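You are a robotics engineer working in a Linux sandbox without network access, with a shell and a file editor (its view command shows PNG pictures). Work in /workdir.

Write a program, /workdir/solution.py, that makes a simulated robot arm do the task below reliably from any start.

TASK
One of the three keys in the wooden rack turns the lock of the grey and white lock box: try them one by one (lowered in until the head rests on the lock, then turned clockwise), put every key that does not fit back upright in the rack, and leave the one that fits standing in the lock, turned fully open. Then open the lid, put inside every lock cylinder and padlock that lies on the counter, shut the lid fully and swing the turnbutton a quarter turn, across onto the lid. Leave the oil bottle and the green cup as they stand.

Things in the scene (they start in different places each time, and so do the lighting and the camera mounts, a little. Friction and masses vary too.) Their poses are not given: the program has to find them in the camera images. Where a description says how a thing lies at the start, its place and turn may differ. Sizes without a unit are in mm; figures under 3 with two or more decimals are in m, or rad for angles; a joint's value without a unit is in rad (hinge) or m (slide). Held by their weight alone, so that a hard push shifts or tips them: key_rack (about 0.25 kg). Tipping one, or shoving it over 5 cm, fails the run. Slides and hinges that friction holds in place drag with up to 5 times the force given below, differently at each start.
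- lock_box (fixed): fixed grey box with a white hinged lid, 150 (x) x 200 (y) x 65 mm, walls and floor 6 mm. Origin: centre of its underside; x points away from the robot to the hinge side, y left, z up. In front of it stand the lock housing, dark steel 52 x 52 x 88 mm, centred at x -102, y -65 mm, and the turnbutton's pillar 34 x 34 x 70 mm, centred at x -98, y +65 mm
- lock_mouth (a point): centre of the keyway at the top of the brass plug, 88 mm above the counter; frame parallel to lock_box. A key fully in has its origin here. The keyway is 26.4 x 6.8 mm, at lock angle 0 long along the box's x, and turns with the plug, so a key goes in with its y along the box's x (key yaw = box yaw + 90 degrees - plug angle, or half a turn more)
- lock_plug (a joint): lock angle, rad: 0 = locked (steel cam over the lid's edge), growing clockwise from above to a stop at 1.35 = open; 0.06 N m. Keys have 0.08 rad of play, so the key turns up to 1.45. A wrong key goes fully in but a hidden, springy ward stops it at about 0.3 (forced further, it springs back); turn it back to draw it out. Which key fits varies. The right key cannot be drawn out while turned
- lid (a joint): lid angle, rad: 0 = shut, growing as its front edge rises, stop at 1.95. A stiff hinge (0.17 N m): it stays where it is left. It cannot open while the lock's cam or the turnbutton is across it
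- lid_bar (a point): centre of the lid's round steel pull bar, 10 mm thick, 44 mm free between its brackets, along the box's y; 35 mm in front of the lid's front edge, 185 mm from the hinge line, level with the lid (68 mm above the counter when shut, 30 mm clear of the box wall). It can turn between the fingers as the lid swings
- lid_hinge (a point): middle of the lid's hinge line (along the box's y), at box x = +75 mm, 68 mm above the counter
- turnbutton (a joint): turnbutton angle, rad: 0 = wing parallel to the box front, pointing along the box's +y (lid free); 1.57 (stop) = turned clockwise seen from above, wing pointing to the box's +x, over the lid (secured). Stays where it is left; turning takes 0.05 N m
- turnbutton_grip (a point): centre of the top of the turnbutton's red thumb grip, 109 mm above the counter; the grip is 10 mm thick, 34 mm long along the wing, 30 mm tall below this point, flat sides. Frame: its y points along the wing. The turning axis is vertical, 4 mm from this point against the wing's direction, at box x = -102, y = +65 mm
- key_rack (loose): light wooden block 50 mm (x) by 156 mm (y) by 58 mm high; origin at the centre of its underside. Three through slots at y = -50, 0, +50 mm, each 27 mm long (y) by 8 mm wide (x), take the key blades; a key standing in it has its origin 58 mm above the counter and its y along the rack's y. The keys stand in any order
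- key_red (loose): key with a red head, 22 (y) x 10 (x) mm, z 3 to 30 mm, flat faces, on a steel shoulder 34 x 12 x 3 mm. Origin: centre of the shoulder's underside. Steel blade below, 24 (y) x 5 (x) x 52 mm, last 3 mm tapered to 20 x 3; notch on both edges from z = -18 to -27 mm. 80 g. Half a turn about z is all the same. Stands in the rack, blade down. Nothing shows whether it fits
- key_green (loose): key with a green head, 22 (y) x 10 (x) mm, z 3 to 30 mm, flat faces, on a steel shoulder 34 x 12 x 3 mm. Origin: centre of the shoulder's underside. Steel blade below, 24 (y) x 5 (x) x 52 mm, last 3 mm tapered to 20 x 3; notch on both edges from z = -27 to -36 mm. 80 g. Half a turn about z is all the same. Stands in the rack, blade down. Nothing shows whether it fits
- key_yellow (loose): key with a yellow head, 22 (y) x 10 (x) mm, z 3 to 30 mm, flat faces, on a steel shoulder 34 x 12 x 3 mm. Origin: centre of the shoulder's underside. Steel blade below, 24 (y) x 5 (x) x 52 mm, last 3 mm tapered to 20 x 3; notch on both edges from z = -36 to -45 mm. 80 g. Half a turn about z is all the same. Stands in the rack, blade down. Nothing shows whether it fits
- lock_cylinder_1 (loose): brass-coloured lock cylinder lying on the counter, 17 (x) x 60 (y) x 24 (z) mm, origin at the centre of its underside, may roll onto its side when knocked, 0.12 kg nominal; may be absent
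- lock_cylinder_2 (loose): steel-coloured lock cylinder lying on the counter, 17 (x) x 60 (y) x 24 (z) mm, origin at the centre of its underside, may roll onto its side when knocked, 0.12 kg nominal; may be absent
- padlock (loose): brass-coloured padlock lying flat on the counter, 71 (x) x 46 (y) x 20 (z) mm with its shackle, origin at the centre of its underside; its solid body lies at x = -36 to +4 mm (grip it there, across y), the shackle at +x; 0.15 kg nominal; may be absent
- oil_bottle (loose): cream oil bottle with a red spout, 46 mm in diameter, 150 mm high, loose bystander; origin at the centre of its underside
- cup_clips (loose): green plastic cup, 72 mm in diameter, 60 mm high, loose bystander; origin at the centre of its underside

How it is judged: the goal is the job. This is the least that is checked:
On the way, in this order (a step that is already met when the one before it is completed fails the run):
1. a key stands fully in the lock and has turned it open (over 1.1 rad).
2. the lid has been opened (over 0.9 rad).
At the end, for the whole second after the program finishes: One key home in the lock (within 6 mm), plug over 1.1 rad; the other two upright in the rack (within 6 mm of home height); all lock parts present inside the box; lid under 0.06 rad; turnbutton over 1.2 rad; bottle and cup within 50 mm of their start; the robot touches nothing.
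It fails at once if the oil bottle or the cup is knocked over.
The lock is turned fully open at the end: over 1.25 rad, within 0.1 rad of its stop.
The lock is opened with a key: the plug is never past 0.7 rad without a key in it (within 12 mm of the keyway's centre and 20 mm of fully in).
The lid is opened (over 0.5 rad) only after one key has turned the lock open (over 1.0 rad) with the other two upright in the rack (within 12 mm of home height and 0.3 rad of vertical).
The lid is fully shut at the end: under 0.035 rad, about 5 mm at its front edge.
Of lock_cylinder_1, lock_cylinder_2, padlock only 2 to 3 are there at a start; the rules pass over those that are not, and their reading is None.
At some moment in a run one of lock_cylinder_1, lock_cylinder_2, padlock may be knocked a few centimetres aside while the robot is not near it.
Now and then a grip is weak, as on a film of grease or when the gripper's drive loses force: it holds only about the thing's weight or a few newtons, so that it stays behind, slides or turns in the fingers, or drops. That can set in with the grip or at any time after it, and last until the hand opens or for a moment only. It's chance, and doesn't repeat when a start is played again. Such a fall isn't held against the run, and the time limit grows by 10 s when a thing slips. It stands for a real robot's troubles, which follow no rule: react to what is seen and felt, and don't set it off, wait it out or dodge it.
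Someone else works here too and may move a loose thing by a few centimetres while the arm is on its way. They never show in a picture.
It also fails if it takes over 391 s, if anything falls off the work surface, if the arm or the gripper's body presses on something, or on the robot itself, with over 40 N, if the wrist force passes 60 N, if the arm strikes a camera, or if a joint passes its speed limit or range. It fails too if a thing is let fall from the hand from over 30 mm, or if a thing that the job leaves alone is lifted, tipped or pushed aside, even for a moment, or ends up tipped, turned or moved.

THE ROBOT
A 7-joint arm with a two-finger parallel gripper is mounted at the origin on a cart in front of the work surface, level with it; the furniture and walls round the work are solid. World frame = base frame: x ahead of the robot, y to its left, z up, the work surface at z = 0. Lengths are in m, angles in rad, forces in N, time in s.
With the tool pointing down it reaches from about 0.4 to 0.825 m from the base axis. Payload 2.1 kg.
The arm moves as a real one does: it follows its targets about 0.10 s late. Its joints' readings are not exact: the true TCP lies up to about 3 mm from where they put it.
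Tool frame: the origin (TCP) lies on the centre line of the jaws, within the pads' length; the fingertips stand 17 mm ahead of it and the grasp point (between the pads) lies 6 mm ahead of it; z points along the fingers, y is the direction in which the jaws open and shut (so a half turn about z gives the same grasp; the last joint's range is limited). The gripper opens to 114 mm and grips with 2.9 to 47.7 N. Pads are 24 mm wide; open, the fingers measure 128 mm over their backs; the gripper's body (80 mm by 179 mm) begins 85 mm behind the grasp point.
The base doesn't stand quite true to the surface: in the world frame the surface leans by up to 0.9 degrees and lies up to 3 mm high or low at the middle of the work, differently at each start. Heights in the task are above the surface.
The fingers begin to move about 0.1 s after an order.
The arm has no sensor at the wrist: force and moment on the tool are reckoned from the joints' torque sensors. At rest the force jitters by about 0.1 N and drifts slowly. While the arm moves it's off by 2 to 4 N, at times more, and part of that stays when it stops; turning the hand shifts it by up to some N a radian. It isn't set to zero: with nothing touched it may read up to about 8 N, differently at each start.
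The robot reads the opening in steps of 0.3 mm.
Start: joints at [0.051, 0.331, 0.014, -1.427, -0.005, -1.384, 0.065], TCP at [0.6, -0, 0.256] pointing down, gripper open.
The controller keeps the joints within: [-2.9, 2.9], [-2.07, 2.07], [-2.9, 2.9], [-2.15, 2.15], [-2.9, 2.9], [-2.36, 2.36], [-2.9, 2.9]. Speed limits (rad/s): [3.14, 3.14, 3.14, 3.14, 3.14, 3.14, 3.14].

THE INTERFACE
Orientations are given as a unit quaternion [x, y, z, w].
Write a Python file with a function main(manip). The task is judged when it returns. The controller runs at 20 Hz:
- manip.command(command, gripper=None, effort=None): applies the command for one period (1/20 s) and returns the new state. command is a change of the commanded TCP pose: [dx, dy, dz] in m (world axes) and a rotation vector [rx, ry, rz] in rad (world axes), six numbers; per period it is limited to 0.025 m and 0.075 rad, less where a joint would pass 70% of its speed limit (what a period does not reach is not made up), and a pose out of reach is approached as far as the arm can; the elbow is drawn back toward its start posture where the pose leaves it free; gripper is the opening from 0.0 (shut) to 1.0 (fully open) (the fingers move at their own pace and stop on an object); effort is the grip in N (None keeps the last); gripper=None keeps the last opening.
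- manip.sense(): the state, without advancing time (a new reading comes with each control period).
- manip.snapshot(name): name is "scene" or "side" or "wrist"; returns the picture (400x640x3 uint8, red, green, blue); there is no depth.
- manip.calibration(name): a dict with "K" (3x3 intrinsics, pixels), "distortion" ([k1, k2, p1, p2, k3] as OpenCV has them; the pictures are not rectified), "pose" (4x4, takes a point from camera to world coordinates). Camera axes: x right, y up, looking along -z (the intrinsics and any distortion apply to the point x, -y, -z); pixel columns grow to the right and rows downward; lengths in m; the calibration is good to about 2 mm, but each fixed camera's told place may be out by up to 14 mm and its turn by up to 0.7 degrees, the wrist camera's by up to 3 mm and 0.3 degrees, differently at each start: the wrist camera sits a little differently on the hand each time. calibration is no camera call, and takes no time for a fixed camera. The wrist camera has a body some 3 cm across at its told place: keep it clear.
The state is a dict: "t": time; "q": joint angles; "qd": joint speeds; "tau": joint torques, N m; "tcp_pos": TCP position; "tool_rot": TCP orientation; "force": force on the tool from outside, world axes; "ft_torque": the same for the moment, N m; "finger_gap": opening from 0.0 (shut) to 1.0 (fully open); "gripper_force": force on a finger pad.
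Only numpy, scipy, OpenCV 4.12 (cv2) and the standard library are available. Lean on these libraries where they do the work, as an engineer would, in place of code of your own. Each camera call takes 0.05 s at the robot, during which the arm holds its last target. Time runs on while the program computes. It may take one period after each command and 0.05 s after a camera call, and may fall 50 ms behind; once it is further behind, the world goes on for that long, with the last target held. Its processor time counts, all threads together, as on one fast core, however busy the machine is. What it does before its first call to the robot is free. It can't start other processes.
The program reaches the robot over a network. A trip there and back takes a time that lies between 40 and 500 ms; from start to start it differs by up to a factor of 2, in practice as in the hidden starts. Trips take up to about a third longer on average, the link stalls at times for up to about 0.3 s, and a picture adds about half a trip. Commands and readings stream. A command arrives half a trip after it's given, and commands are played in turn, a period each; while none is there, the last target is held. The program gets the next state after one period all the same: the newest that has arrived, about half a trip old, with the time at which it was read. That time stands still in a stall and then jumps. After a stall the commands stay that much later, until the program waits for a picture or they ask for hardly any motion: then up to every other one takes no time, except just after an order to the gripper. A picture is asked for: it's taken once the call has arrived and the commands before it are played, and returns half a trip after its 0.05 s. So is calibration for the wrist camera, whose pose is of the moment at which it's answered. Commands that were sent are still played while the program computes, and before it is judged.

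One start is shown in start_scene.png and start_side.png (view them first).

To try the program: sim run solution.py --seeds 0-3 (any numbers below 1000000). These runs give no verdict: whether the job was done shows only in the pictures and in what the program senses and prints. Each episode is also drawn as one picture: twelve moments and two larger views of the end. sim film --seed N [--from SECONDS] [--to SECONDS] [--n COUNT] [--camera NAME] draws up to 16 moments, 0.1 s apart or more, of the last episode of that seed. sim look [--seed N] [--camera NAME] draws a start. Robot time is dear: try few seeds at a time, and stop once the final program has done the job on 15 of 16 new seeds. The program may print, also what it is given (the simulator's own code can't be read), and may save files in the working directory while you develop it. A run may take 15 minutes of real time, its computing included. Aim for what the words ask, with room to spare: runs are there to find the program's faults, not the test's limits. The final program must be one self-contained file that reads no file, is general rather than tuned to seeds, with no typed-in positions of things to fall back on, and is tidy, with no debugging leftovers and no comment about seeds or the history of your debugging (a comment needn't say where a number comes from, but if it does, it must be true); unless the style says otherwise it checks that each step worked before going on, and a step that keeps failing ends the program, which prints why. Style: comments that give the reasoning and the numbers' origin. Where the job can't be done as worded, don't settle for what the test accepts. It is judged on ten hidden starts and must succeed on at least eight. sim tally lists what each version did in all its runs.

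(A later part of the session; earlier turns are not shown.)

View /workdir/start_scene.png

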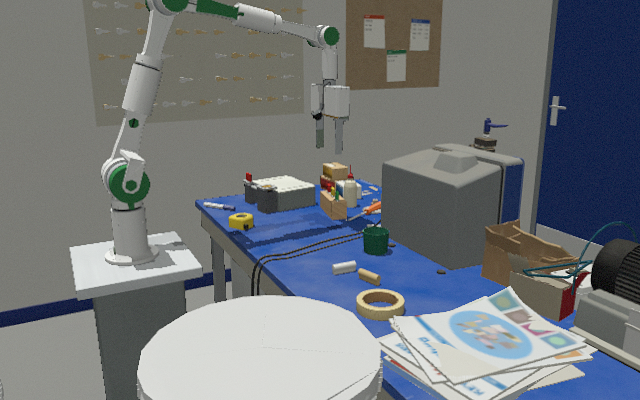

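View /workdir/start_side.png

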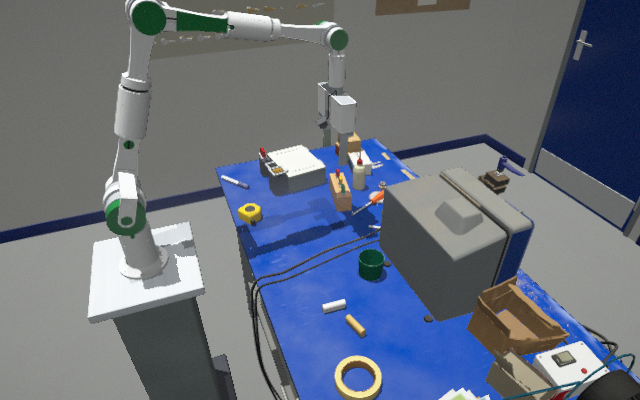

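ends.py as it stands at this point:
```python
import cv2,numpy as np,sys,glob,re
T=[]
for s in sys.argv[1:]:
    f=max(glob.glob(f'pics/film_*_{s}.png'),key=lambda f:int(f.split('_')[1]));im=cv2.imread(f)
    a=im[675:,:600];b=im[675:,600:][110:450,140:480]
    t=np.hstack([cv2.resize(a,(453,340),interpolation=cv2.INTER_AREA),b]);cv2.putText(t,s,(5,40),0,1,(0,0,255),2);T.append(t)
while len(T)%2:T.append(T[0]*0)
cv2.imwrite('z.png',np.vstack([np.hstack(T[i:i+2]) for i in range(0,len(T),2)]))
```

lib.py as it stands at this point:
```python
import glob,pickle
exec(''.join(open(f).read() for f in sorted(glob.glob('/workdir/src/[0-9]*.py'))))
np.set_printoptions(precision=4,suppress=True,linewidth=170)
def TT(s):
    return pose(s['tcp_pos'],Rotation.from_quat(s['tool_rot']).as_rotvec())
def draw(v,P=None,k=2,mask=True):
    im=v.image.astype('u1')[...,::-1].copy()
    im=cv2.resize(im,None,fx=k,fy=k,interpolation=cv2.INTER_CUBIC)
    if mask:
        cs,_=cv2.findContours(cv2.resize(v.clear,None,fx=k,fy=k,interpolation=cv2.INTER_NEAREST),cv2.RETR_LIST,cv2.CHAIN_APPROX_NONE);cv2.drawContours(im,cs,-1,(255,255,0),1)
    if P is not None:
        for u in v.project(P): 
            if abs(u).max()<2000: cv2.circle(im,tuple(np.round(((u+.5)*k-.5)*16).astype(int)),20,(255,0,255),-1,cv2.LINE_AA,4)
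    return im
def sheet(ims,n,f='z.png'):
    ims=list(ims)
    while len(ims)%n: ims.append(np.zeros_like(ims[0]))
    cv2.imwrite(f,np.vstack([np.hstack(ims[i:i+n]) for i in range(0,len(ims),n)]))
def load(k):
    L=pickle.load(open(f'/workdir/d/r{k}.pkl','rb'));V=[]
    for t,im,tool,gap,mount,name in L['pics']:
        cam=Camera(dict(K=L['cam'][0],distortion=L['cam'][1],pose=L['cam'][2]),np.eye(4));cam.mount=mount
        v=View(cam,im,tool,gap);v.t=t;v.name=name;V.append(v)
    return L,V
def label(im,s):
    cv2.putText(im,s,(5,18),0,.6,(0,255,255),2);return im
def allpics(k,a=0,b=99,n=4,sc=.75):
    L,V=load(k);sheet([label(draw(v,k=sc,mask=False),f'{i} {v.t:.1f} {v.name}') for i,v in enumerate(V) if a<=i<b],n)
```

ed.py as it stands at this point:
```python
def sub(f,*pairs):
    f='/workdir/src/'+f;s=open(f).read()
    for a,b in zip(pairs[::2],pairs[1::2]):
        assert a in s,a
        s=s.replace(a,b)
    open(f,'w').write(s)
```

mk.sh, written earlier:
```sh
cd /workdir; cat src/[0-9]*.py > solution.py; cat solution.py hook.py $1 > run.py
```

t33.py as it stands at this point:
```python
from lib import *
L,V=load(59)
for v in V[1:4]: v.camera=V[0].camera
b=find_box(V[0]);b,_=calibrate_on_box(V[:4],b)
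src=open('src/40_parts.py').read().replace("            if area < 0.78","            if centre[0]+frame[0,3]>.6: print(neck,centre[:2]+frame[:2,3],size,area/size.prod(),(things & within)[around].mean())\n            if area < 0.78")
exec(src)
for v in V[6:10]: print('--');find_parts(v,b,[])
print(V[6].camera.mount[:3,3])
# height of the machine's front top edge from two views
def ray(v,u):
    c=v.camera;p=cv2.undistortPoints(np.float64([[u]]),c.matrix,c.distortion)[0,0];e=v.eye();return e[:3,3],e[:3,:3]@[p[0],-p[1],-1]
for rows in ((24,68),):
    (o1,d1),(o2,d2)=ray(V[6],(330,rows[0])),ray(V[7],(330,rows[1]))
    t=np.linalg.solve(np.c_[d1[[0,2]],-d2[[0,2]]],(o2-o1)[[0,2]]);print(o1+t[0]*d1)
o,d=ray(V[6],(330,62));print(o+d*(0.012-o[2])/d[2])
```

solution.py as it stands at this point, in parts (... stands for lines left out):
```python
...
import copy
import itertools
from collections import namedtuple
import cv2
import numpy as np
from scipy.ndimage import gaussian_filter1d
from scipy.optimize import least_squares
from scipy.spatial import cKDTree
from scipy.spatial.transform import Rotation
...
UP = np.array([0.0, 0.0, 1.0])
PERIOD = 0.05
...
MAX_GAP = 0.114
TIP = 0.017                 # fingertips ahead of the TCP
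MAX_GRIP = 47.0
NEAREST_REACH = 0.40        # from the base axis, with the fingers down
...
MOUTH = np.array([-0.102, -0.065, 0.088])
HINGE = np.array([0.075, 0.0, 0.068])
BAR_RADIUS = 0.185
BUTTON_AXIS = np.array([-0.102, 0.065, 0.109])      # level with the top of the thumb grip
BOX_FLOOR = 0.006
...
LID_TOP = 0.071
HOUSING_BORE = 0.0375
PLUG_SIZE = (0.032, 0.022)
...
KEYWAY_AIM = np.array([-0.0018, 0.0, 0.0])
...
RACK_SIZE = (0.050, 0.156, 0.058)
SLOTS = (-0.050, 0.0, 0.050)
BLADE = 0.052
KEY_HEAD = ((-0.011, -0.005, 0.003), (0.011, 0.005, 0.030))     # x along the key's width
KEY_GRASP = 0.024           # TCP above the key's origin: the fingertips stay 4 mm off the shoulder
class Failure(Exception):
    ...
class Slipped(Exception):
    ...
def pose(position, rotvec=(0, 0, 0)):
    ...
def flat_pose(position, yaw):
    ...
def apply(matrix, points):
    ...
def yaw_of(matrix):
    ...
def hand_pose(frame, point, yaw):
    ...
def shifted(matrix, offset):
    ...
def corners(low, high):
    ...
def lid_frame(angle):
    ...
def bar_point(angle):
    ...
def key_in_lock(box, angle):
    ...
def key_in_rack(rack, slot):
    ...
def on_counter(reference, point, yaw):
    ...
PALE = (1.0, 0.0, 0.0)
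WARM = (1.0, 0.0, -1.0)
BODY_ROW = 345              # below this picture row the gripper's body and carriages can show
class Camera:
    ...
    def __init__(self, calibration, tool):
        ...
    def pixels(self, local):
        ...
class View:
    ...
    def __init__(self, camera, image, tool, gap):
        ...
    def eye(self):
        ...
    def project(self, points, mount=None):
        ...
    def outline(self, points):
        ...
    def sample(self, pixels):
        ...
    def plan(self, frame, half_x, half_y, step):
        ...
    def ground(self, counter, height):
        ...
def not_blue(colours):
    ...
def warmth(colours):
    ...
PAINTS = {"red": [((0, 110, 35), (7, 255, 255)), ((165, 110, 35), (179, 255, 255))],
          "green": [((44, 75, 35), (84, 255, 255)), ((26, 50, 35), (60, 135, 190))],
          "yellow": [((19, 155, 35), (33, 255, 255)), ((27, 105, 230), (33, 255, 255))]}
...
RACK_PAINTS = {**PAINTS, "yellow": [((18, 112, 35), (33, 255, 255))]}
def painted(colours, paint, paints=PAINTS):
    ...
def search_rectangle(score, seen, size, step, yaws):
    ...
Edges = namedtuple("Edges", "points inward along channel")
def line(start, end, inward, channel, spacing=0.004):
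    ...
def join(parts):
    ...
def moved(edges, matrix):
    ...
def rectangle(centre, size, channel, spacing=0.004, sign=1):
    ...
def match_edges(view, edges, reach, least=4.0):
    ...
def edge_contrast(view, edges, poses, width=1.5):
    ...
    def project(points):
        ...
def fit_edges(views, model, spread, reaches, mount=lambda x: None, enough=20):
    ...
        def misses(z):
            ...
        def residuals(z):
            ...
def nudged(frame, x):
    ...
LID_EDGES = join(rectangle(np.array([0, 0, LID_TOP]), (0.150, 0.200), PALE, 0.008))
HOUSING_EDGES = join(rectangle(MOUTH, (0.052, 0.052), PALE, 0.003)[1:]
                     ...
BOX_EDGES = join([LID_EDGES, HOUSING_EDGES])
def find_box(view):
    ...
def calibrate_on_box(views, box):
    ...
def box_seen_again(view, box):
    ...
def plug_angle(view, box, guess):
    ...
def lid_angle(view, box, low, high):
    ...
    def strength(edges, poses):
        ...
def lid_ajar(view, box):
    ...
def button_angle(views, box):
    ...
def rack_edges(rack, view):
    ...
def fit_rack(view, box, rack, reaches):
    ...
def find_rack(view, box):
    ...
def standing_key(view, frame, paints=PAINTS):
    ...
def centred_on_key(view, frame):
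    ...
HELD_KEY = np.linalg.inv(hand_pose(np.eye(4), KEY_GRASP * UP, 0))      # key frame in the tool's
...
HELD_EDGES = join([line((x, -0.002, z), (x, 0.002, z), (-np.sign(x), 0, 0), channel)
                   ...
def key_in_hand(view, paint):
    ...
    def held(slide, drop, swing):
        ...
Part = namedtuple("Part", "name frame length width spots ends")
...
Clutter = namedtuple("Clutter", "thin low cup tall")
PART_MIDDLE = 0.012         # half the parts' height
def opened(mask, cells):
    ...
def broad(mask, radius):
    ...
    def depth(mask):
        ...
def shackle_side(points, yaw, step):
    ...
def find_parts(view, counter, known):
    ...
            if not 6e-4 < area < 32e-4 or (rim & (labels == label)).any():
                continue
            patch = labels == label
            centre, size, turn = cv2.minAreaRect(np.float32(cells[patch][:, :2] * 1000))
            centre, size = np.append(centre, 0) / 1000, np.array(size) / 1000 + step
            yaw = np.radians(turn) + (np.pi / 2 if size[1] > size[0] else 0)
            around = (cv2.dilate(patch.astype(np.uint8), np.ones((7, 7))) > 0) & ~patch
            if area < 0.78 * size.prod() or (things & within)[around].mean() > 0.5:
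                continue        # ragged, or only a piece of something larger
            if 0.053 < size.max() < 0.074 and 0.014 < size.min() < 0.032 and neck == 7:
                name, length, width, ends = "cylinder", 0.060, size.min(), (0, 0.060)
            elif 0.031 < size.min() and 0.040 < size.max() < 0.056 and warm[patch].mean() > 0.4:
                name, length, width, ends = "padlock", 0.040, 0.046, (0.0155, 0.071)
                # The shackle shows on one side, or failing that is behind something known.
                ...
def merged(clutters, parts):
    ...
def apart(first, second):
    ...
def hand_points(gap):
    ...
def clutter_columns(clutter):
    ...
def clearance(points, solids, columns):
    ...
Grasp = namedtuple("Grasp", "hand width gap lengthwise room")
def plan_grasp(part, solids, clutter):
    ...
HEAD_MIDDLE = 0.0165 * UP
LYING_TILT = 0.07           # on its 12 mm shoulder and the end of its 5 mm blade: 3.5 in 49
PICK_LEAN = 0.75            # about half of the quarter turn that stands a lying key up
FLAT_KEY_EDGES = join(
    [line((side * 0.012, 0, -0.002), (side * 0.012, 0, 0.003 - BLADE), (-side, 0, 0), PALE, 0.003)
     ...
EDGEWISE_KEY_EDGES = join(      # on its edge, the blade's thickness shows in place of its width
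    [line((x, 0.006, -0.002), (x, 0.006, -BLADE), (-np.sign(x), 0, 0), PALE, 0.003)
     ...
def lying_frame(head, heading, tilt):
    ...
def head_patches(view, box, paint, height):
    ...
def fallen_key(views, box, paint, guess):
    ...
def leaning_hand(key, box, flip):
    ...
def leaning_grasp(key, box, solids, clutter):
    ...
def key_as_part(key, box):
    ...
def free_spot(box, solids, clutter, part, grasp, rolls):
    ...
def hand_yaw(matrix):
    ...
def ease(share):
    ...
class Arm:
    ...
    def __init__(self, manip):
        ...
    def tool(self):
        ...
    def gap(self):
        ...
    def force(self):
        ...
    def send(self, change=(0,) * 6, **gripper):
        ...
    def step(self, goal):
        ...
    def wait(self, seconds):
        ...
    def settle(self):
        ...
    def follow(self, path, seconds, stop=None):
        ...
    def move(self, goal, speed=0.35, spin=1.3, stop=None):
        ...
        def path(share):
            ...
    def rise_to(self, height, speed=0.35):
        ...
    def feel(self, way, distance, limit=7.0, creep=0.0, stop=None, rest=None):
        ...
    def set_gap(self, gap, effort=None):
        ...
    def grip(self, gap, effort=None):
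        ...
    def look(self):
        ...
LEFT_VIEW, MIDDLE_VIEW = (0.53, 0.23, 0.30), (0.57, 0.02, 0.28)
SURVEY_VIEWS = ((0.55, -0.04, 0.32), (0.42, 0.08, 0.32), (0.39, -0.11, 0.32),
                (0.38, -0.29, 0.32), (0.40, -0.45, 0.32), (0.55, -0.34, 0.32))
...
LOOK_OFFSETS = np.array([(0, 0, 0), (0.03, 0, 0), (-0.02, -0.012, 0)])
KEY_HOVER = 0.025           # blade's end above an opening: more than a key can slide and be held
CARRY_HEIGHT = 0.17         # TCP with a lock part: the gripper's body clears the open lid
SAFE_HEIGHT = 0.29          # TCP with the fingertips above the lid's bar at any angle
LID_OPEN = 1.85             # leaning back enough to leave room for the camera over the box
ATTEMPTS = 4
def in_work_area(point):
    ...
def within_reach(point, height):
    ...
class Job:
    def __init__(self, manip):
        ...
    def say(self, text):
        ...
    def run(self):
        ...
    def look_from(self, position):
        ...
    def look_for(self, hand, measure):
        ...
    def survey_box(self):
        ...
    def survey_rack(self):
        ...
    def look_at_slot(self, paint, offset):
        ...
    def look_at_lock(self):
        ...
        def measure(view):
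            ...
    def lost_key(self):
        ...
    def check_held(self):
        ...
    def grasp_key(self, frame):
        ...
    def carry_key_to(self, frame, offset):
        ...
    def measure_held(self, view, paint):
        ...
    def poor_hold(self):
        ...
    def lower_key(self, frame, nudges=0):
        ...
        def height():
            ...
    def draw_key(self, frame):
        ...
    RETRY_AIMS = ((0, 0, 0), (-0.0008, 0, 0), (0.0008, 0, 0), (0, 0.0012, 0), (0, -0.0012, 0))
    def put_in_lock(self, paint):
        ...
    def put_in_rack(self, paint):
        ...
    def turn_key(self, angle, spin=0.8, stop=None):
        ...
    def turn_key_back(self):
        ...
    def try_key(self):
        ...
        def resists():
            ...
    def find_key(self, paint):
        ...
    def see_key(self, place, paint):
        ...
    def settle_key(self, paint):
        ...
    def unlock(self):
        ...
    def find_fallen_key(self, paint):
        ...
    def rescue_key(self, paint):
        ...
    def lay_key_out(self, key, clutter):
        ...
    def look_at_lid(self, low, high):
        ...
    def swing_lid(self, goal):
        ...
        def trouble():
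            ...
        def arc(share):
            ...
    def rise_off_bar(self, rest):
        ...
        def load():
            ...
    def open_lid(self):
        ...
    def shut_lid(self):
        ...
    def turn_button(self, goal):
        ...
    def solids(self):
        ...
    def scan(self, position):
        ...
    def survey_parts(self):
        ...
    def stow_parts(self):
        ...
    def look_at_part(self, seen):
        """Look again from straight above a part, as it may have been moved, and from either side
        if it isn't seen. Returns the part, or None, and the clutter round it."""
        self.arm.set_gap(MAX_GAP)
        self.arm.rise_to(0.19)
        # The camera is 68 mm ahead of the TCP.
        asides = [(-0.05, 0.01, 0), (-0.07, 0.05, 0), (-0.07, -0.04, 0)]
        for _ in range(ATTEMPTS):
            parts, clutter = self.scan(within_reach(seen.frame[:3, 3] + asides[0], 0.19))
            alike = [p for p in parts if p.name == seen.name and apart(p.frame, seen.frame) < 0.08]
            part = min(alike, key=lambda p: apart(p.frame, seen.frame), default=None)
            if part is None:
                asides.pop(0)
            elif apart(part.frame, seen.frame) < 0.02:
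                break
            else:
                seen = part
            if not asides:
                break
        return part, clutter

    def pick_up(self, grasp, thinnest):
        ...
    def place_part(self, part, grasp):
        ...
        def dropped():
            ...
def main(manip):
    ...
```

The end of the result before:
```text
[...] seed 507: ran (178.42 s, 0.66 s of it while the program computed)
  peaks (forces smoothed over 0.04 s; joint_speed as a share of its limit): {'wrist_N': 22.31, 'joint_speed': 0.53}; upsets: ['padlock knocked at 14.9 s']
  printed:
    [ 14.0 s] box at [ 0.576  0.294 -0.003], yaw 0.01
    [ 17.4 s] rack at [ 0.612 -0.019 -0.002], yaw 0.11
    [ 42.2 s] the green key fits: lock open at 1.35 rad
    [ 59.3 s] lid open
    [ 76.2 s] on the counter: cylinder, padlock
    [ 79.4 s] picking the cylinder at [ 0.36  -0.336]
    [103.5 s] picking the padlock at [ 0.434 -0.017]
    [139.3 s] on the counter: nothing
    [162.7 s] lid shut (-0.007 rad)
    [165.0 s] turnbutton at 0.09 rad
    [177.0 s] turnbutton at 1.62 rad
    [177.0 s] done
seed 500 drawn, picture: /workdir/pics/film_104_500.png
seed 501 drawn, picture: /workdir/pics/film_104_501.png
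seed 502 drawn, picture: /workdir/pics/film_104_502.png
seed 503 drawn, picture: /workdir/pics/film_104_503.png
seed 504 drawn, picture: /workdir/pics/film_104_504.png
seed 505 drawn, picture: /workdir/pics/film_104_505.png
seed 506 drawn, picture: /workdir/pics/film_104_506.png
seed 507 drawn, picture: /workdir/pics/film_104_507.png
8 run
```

```bash
cd /workdir && python3 ends.py 500 501 502 503 504 505 506 507; cp z.png z1.png; sim run solution.py --seeds 508-515; python3 ends.py 508 509 510 511 512 513 514 515
```

View /workdir/z1.png

View /workdir/z.png

```text
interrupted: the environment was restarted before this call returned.
```

```text
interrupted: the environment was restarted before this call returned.
```

```text
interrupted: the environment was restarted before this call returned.
```

Call bash:
```json
{"restart": true}
```

```bash
cd /workdir; md5sum solution.py; pgrep -af "sim run"; ls pics | grep -E "_5[01][0-9]\.png"; timeout 30 sim tally | tail -8; timeout 30 python3 ends.py 500 501 502 503 504 505 506 507 && cp z.png z1.png
```

View /workdir/z1.png

```text
4bddbed195969d0f1a5010679d6d1ac3  solution.py
film_104_500.png
film_104_501.png
film_104_502.png
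film_104_503.png
film_104_504.png
film_104_505.png
film_104_506.png
film_104_507.png
film_112_508.png
film_112_509.png
film_112_510.png
film_112_511.png
film_112_512.png
film_112_513.png
film_112_514.png
film_112_515.png
version 20, run.py: 4 runs, on seeds 13,25,102,106; peak wrist force 26 N, highest fall 0 mm, largest shift of a thing to be left alone 0 mm
version 21, solution.py: 8 runs, on seeds 106,200-206; peak wrist force 27 N, highest fall 0 mm, largest shift of a thing to be left alone 0 mm
version 22, run.py: 1 runs, on seeds 204; peak wrist force 2 N, highest fall 0 mm, largest shift of a thing to be left alone 0 mm
version 23, solution.py: 4 runs, on seeds 204,300-302; peak wrist force 28 N, highest fall 3 mm, largest shift of a thing to be left alone 0 mm
version 24, run.py: 1 runs, on seeds 301; peak wrist force 1 N, highest fall 0 mm, largest shift of a thing to be left alone 0 mm
version 25, solution.py: 8 runs, on seeds 400-407; peak wrist force 30 N, highest fall 0 mm, largest shift of a thing to be left alone 0 mm
version 26, run.py: 3 runs, on seeds 401,404,406; peak wrist force 28 N, highest fall 0 mm, largest shift of a thing to be left alone 0 mm
version 27, solution.py as it stands: 16 runs, on seeds 500-515; peak wrist force 29 N, highest fall 7 mm, largest shift of a thing to be left alone 0 mm
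```

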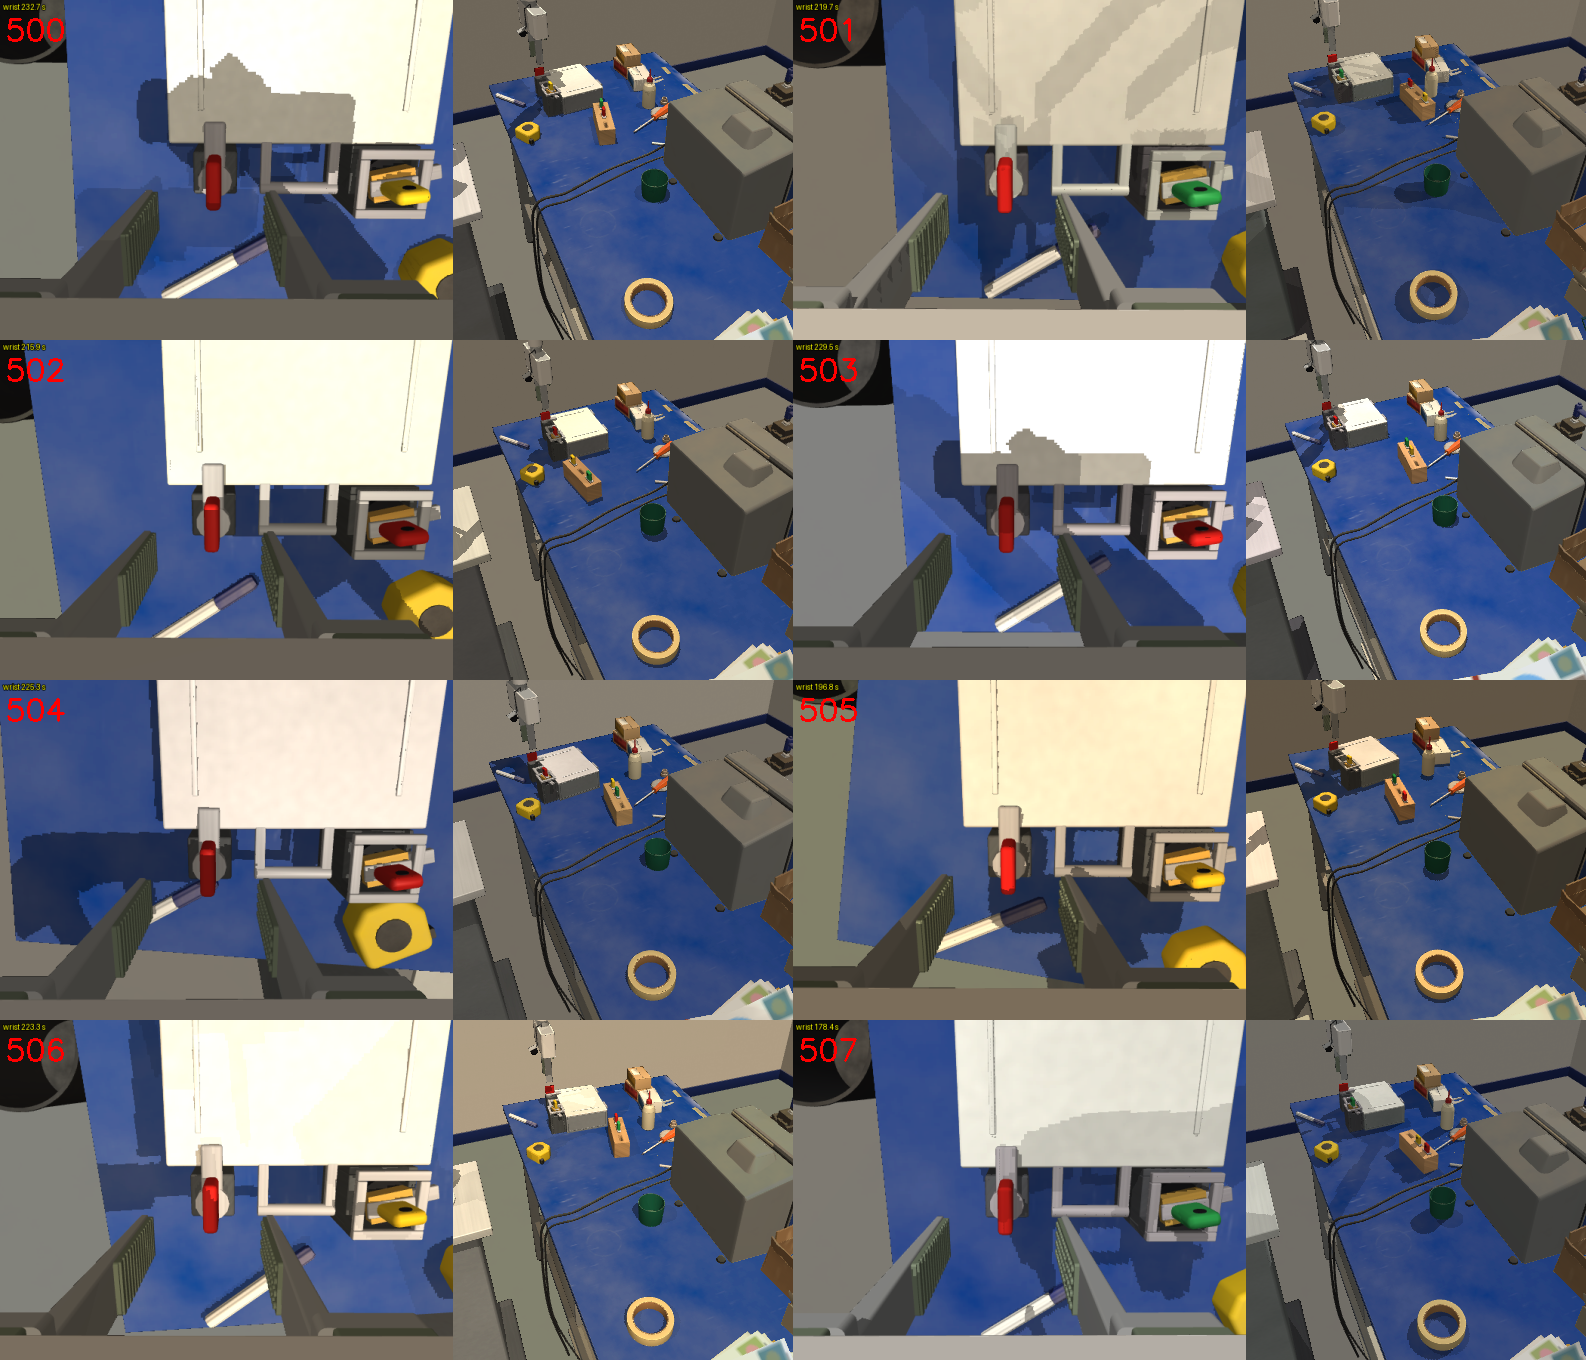

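```bash
cd /workdir && for f in $(grep -l "^seed 508: " /tmp/bash_jobs.*/*/stdout 2>/dev/null); do echo $f; cat $f; done; timeout 30 python3 ends.py 508 509 510 511 512 513 514 515; grep -n -i -E "seed|debug|inject|pickle|open\(" solution.py; grep -n -E "^(import|from) " solution.py
```

View /workdir/z.png

```text
7:import copy
8:import itertools
9:from collections import namedtuple
11:import cv2
12:import numpy as np
13:from scipy.ndimage import gaussian_filter1d
14:from scipy.optimize import least_squares
15:from scipy.spatial import cKDTree
16:from scipy.spatial.transform import Rotation
```

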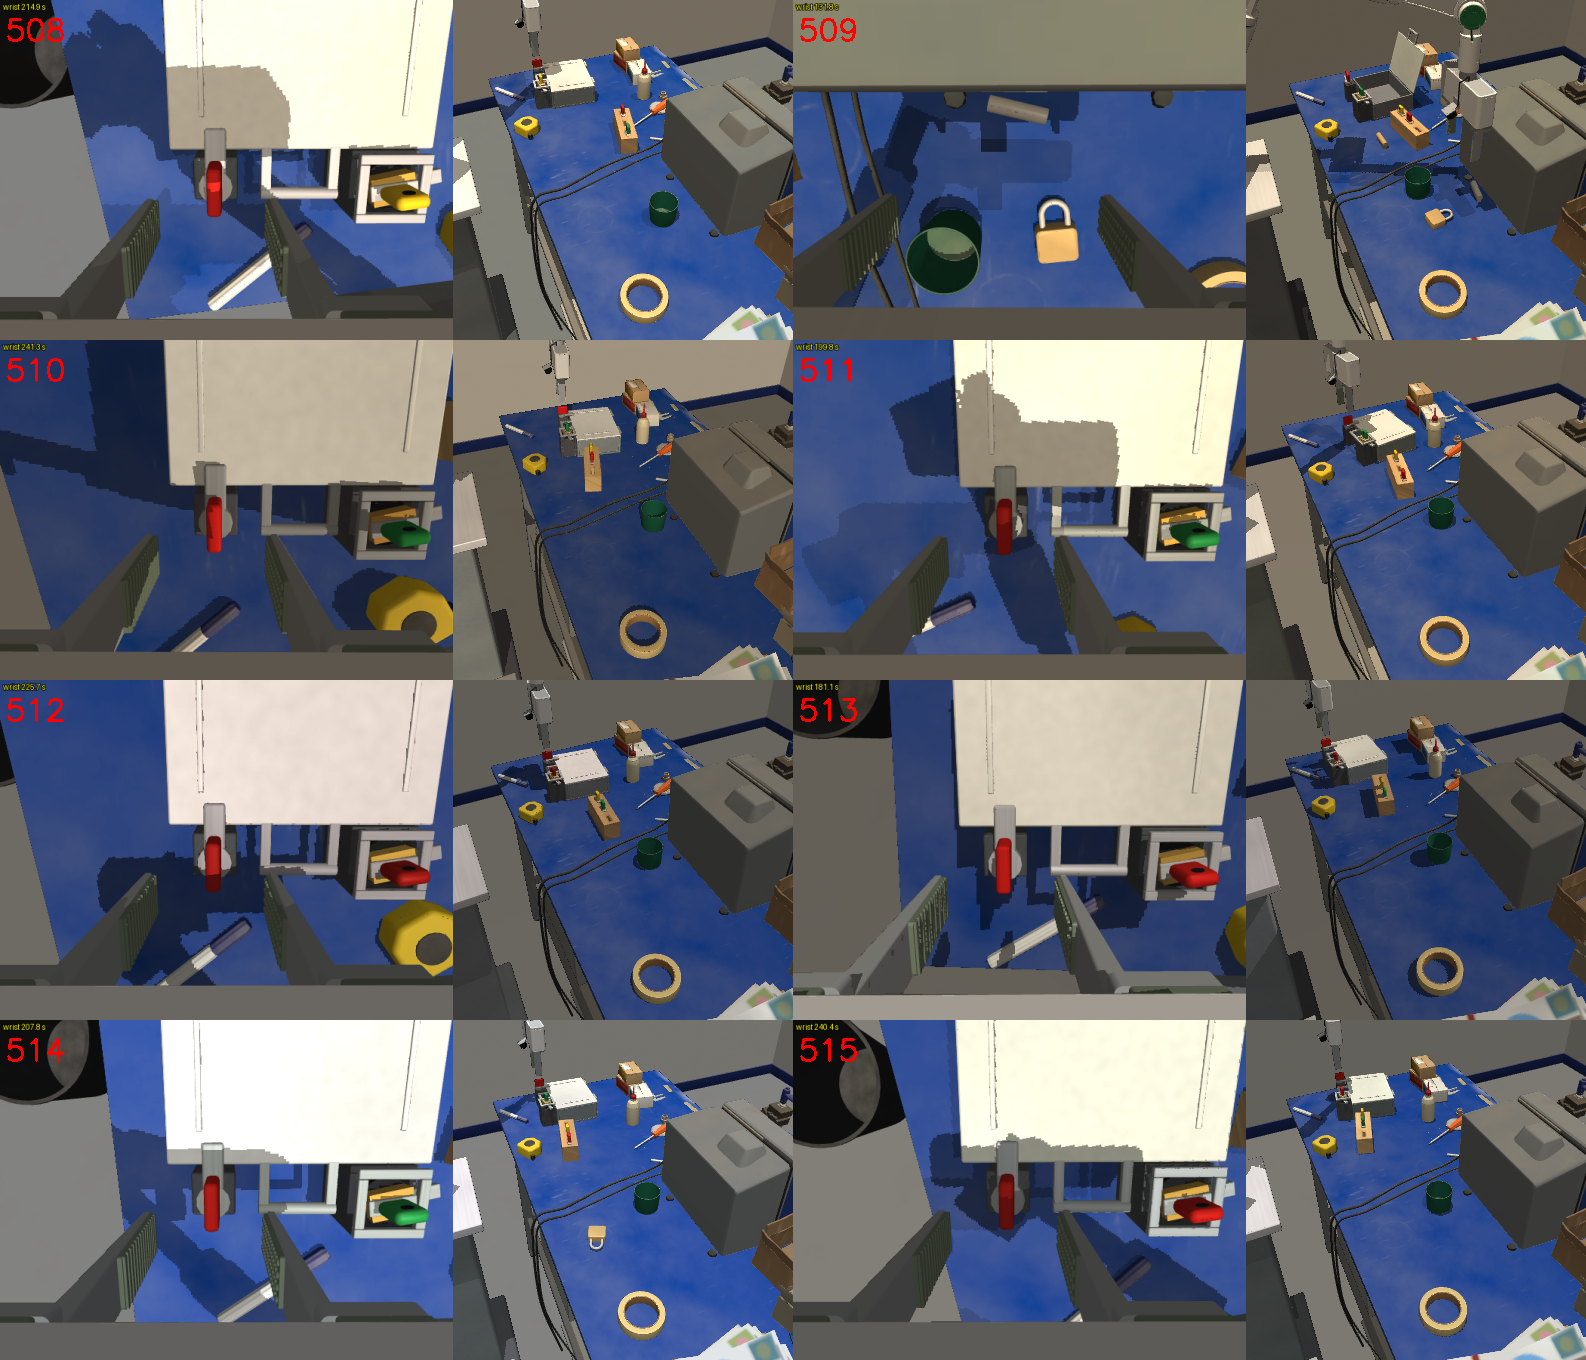

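```bash
cd /workdir && cp solution.py tested_v27.py && cat > exp9.py <<'EOF'
def _run(self):
    self.survey_box();self.survey_rack();self.arm.rise_to(SAFE_HEIGHT)
    while self.arm.state['t']<66: self.arm.send()
    parts,_=self.survey_parts();print([(p.name,p.frame[:2,3]) for p in parts])
    for p in parts:
        if p.name=='padlock': print('close',self.look_at_part(p)[0] is not None)
Job.run=_run
EOF
cat solution.py hook.py exp9.py > run.py; timeout 150 sim run run.py --seeds 514; cat > t37.py <<'EOF'
from lib import *
k=len(glob.glob('d/r*.pkl'))-1
L,V=load(k);b=find_box(V[0])
src=open('src/40_parts.py').read().replace("            if area < 0.78","            if size.min()>.03: print(neck,(centre[:2]+frame[:2,3]),size,'fill %.2f around %.2f warm %.2f med %.2f'%(area/size.prod(),(things & within)[around].mean(),warm[patch].mean(),np.median(warmth(colours)[patch])),shackle_side(cells[things&~patch&~warm]-centre,yaw,step))\n            if area < 0.78")
exec(src)
W=[v for v in V if v.name=='look_from' and v.tool[1,3]<-.05]
for v in W: print('--',v.tool[:3,3]);print([p.name for p in find_parts(v,b,[])[0]])
sheet([draw(v,k=.8) for v in W],3)
EOF
timeout 40 python3 t37.py
```

View /workdir/z.png

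```text
seed 514: ran (85.06 s, 0.62 s of it while the program computed)
  peaks (forces smoothed over 0.04 s; joint_speed as a share of its limit): {'wrist_N': 2.8, 'joint_speed': 0.43}
  printed:
    [ 13.1 s] box at [ 0.554  0.317 -0.004], yaw -0.03
    [ 16.9 s] rack at [ 0.469  0.082 -0.003], yaw -0.22
    [('cylinder', array([ 0.5491, -0.3771])), ('cylinder', array([0.5547, 0.0542])), ('cylinder', array([ 0.4271, -0.3223]))]
    log 64
seed 514 drawn, picture: /workdir/pics/film_113_514.png
1 run
-- [ 0.3901 -0.11    0.3201]
7 [ 0.4182 -0.3195] [0.0514 0.0493] fill 0.89 around 0.08 warm 0.90 med 0.17 4.285761492714466
7 [0.3402 0.1159] [0.0354 0.0365] fill 0.77 around 1.00 warm 0.22 med 0.06 None
7 [ 0.4184 -0.3185] [0.0466 0.0476] fill 0.90 around 0.26 warm 1.00 med 0.18 4.307497148267256
7 [0.3398 0.1162] [0.0312 0.0312] fill 0.79 around 1.00 warm 0.00 med 0.06 None
19 [ 0.4186 -0.3182] [0.0492 0.049 ] fill 0.87 around 0.18 warm 0.94 med 0.17 4.307497148267256
19 [0.454  0.0276] [0.0468 0.0597] fill 0.82 around 0.42 warm 0.92 med 0.21 None
19 [0.4688 0.0919] [0.051 0.059] fill 0.73 around 0.70 warm 0.94 med 0.23 None
19 [0.3398 0.1155] [0.036  0.0345] fill 0.77 around 1.00 warm 0.19 med 0.06 None
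19 [0.4799 0.1423] [0.0401 0.059 ] fill 0.70 around 0.75 warm 0.91 med 0.22 7.609003037936382
['padlock']
-- [ 0.3801 -0.29    0.32  ]
7 [ 0.4162 -0.3189] [0.0456 0.0488] fill 0.88 around 0.08 warm 0.92 med 0.16 4.307497148267256
7 [ 0.4167 -0.318 ] [0.0419 0.0474] fill 0.91 around 0.21 warm 1.00 med 0.16 4.307497148267256
19 [ 0.4166 -0.3179] [0.043  0.0489] fill 0.85 around 0.24 warm 0.97 med 0.16 4.331882649104675
['padlock']
-- [ 0.3999 -0.4499  0.32  ]
7 [ 0.4155 -0.3177] [0.0478 0.0515] fill 0.87 around 0.09 warm 0.91 med 0.22 4.307497148267256
7 [ 0.4159 -0.3164] [0.0435 0.0496] fill 0.90 around 0.24 warm 1.00 med 0.22 4.307497148267256
19 [ 0.4159 -0.3168] [0.0458 0.0515] fill 0.86 around 0.17 warm 0.94 med 0.22 4.307497148267256
['padlock']
-- [ 0.5503 -0.3402  0.3199]
7 [ 0.4152 -0.3194] [0.0466 0.0549] fill 0.87 around 0.09 warm 0.82 med 0.12 4.307497148267256
7 [ 0.4123 -0.3168] [0.0428 0.0446] fill 0.76 around 0.46 warm 1.00 med 0.12 4.294164564901992
19 [ 0.4157 -0.3186] [0.0448 0.0545] fill 0.86 around 0.18 warm 0.86 med 0.12 4.294164564901992
['cylinder', 'padlock']
```

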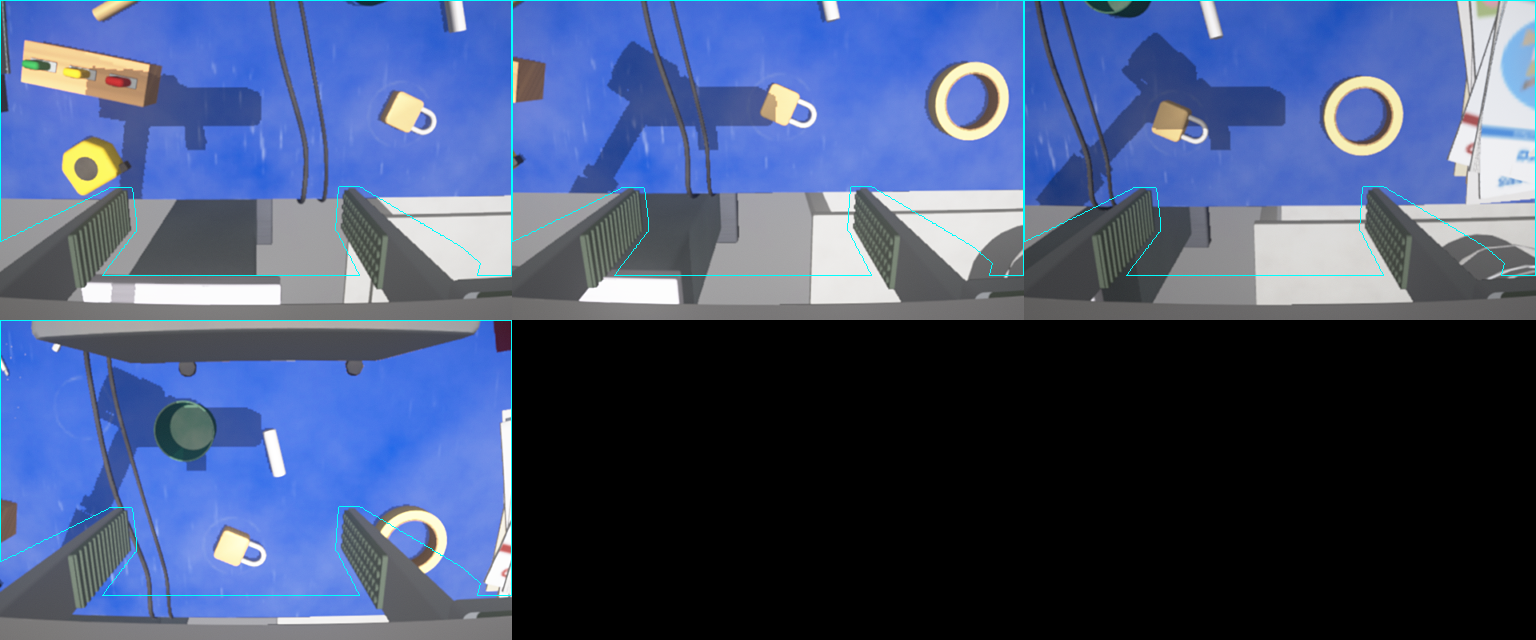

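```bash
cd /workdir && python3 - <<'EOF'
from ed import sub
sub('60_job.py','''            alike = [p for p in parts if p.name == seen.name and apart(p.frame, seen.frame) < 0.08]
''','''            # From afar, part of a padlock can pass for a cylinder: the close look decides.
            alike = [p for p in parts
                     if apart(p.frame, seen.frame) < (0.08 if p.name == seen.name else 0.03)]
''')
EOF
sh mk.sh; diff tested_v27.py solution.py; awk 'length>100' solution.py; timeout 380 sim run solution.py --seeds 514,516-518 > last.txt 2>&1; cat last.txt; timeout 20 python3 ends.py 514 516 517 518; timeout 20 sim tally | tail -2
```

View /workdir/z.png

```text
1694c1694,1696
<             alike = [p for p in parts if p.name == seen.name and apart(p.frame, seen.frame) < 0.08]
---
>             # From afar, part of a padlock can pass for a cylinder: the close look decides.
>             alike = [p for p in parts
>                      if apart(p.frame, seen.frame) < (0.08 if p.name == seen.name else 0.03)]
seed 514: ran (181.96 s, 0.54 s of it while the program computed)
  peaks (forces smoothed over 0.04 s; joint_speed as a share of its limit): {'wrist_N': 22.24, 'joint_speed': 0.48}
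  printed:
    [ 13.1 s] box at [ 0.554  0.317 -0.004], yaw -0.03
    [ 16.9 s] rack at [ 0.469  0.082 -0.003], yaw -0.22
    [ 42.5 s] the green key fits: lock open at 1.36 rad
    [ 59.6 s] lid open
    [ 77.1 s] on the counter: cylinder, cylinder, cylinder
    [ 79.5 s] picking the cylinder at [ 0.55  -0.377]
    [101.8 s] picking the cylinder at [0.555 0.053]
    [124.2 s] picking the padlock at [ 0.416 -0.319]
    [165.8 s] lid shut (-0.009 rad)
    [168.5 s] turnbutton at 0.21 rad
    [180.6 s] turnbutton at 1.62 rad
    [180.6 s] done
seed 516: ran (204.09 s, 0.58 s of it while the program computed)
  peaks (forces smoothed over 0.04 s; joint_speed as a share of its limit): {'wrist_N': 19.73, 'joint_speed': 0.49}; upsets: ['lock_cylinder_1 was moved 31 mm at 21.8 s']
  printed:
    [ 12.7 s] box at [0.572 0.318 0.002], yaw -0.02
    [ 16.8 s] rack at [0.503 0.075 0.001], yaw 0.01
    [ 49.3 s] the green key doesn't fit and is back in the rack
    [ 72.3 s] the yellow key fits: lock open at 1.36 rad
    [ 88.2 s] lid open
    [105.0 s] on the counter: cylinder, padlock, cylinder
    [107.8 s] picking the cylinder at [ 0.383 -0.431]
    [132.3 s] picking the padlock at [ 0.417 -0.318]
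    [154.3 s] picking the cylinder at [ 0.498 -0.073]
    [190.1 s] lid shut (-0.006 rad)
    [192.0 s] turnbutton at 0.18 rad
    [202.7 s] turnbutton at 1.59 rad
    [202.7 s] done
seed 517: ran (179.15 s, 0.52 s of it while the program computed)
  peaks (forces smoothed over 0.04 s; joint_speed as a share of its limit): {'wrist_N': 18.02, 'joint_speed': 0.48}; upsets: ['padlock knocked at 18.0 s', 'lock_cylinder_1 was moved 17 mm at 79.0 s']
  printed:
    [ 13.8 s] box at [ 0.54   0.216 -0.007], yaw -0.14
    [ 17.3 s] rack at [ 0.609 -0.016 -0.004], yaw 0.12
    [ 43.2 s] the yellow key fits: lock open at 1.35 rad
    [ 60.8 s] lid open
    [ 78.1 s] on the counter: padlock, cylinder
    [ 80.3 s] picking the padlock at [ 0.441 -0.427]
    [103.1 s] picking the cylinder at [ 0.471 -0.333]
    [139.3 s] on the counter: nothing
    [162.3 s] lid shut (-0.005 rad)
    [165.5 s] turnbutton at 0.03 rad
    [177.7 s] turnbutton at 1.62 rad
    [177.7 s] done
seed 518: ran (233.58 s, 0.86 s of it while the program computed)
  peaks (forces smoothed over 0.04 s; joint_speed as a share of its limit): {'wrist_N': 23.32, 'joint_speed': 0.54}; upsets: ['lock_cylinder_2 knocked at 27.8 s', 'lock_cylinder_2 was moved 17 mm at 135.3 s']
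  printed:
    [ 12.1 s] box at [ 0.541  0.361 -0.002], yaw 0.10
    [ 16.1 s] rack at [ 0.502  0.073 -0.002], yaw 0.10
    [ 48.0 s] the yellow key doesn't fit and is back in the rack
    [ 79.7 s] the green key doesn't fit and is back in the rack
    [102.1 s] the red key fits: lock open at 1.35 rad
    [118.3 s] lid open
    [134.8 s] on the counter: cylinder, padlock
    [136.7 s] picking the cylinder at [ 0.591 -0.398]
    [162.0 s] picking the padlock at [ 0.438 -0.308]
    [197.1 s] on the counter: nothing
    [218.6 s] lid shut (-0.014 rad)
    [220.7 s] turnbutton at 0.09 rad
    [232.2 s] turnbutton at 1.62 rad
    [232.2 s] done
seed 514 drawn, picture: /workdir/pics/film_117_514.png
seed 516 drawn, picture: /workdir/pics/film_117_516.png
seed 517 drawn, picture: /workdir/pics/film_117_517.png
seed 518 drawn, picture: /workdir/pics/film_117_518.png
4 run
version 28, run.py: 1 runs, on seeds 514; peak wrist force 3 N, highest fall 0 mm, largest shift of a thing to be left alone 0 mm
version 29, solution.py as it stands: 4 runs, on seeds 514,516-518; peak wrist force 23 N, highest fall 3 mm, largest shift of a thing to be left alone 0 mm
```

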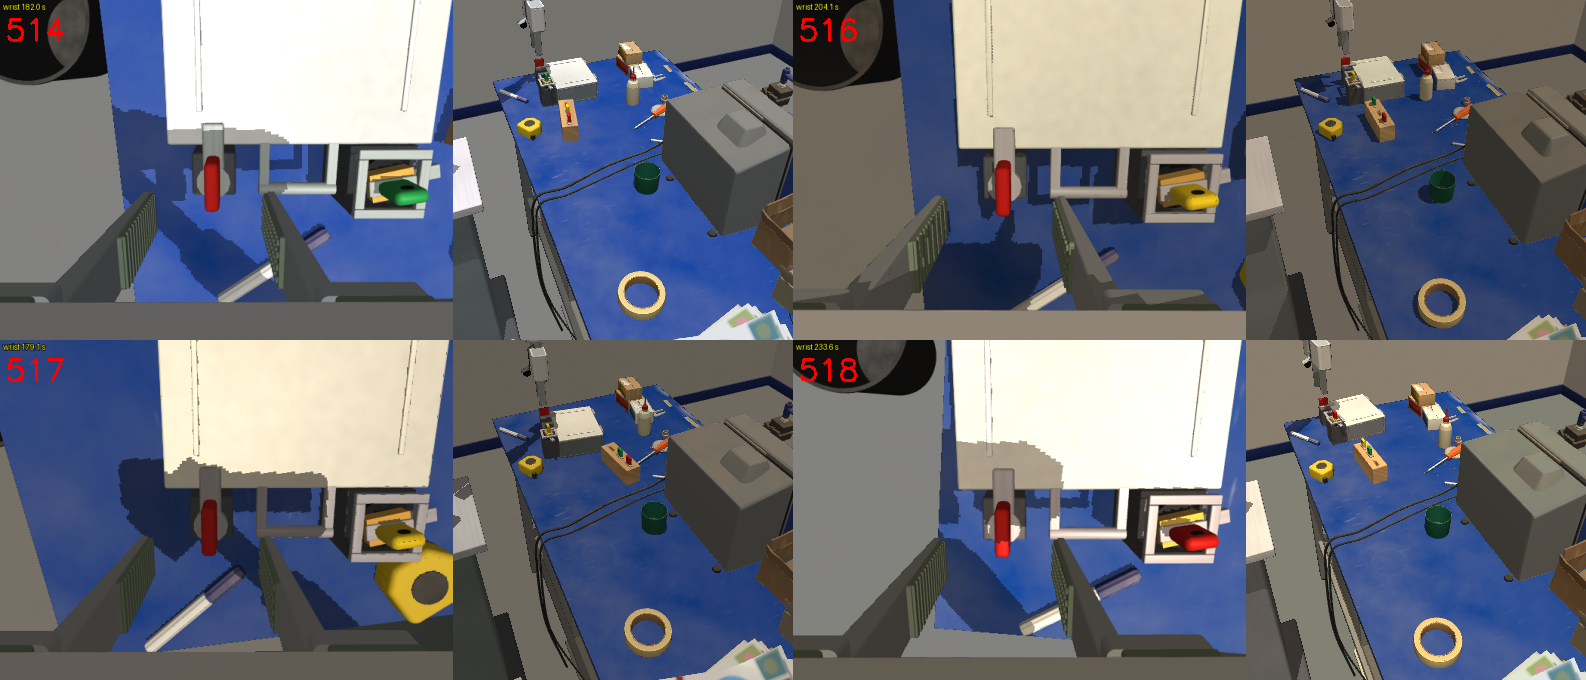

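```bash
cd /workdir && python3 -c "import ast;ast.parse(open('solution.py').read());print('parses')"; wc -l solution.py; diff tested_v27.py solution.py; grep -niE "seed|debug|imwrite|open\(" solution.py; timeout 20 sim tally | tail -12
```

```text
parses
1769 solution.py
1694c1694,1696
<             alike = [p for p in parts if p.name == seen.name and apart(p.frame, seen.frame) < 0.08]
---
>             # From afar, part of a padlock can pass for a cylinder: the close look decides.
>             alike = [p for p in parts
>                      if apart(p.frame, seen.frame) < (0.08 if p.name == seen.name else 0.03)]
version 18, run.py: 2 runs, on seeds 102,106; peak wrist force 23 N, highest fall 0 mm, largest shift of a thing to be left alone 0 mm
version 19, run.py: 4 runs, on seeds 102-103,106-107; peak wrist force 22 N, highest fall 22 mm, largest shift of a thing to be left alone 0 mm
version 20, run.py: 4 runs, on seeds 13,25,102,106; peak wrist force 26 N, highest fall 0 mm, largest shift of a thing to be left alone 0 mm
version 21, solution.py: 8 runs, on seeds 106,200-206; peak wrist force 27 N, highest fall 0 mm, largest shift of a thing to be left alone 0 mm
version 22, run.py: 1 runs, on seeds 204; peak wrist force 2 N, highest fall 0 mm, largest shift of a thing to be left alone 0 mm
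version 23, solution.py: 4 runs, on seeds 204,300-302; peak wrist force 28 N, highest fall 3 mm, largest shift of a thing to be left alone 0 mm
version 24, run.py: 1 runs, on seeds 301; peak wrist force 1 N, highest fall 0 mm, largest shift of a thing to be left alone 0 mm
version 25, solution.py: 8 runs, on seeds 400-407; peak wrist force 30 N, highest fall 0 mm, largest shift of a thing to be left alone 0 mm
version 26, run.py: 3 runs, on seeds 401,404,406; peak wrist force 28 N, highest fall 0 mm, largest shift of a thing to be left alone 0 mm
version 27, solution.py: 16 runs, on seeds 500-515; peak wrist force 29 N, highest fall 7 mm, largest shift of a thing to be left alone 0 mm
version 28, run.py: 1 runs, on seeds 514; peak wrist force 3 N, highest fall 0 mm, largest shift of a thing to be left alone 0 mm
version 29, solution.py as it stands: 4 runs, on seeds 514,516-518; peak wrist force 23 N, highest fall 3 mm, largest shift of a thing to be left alone 0 mm
```

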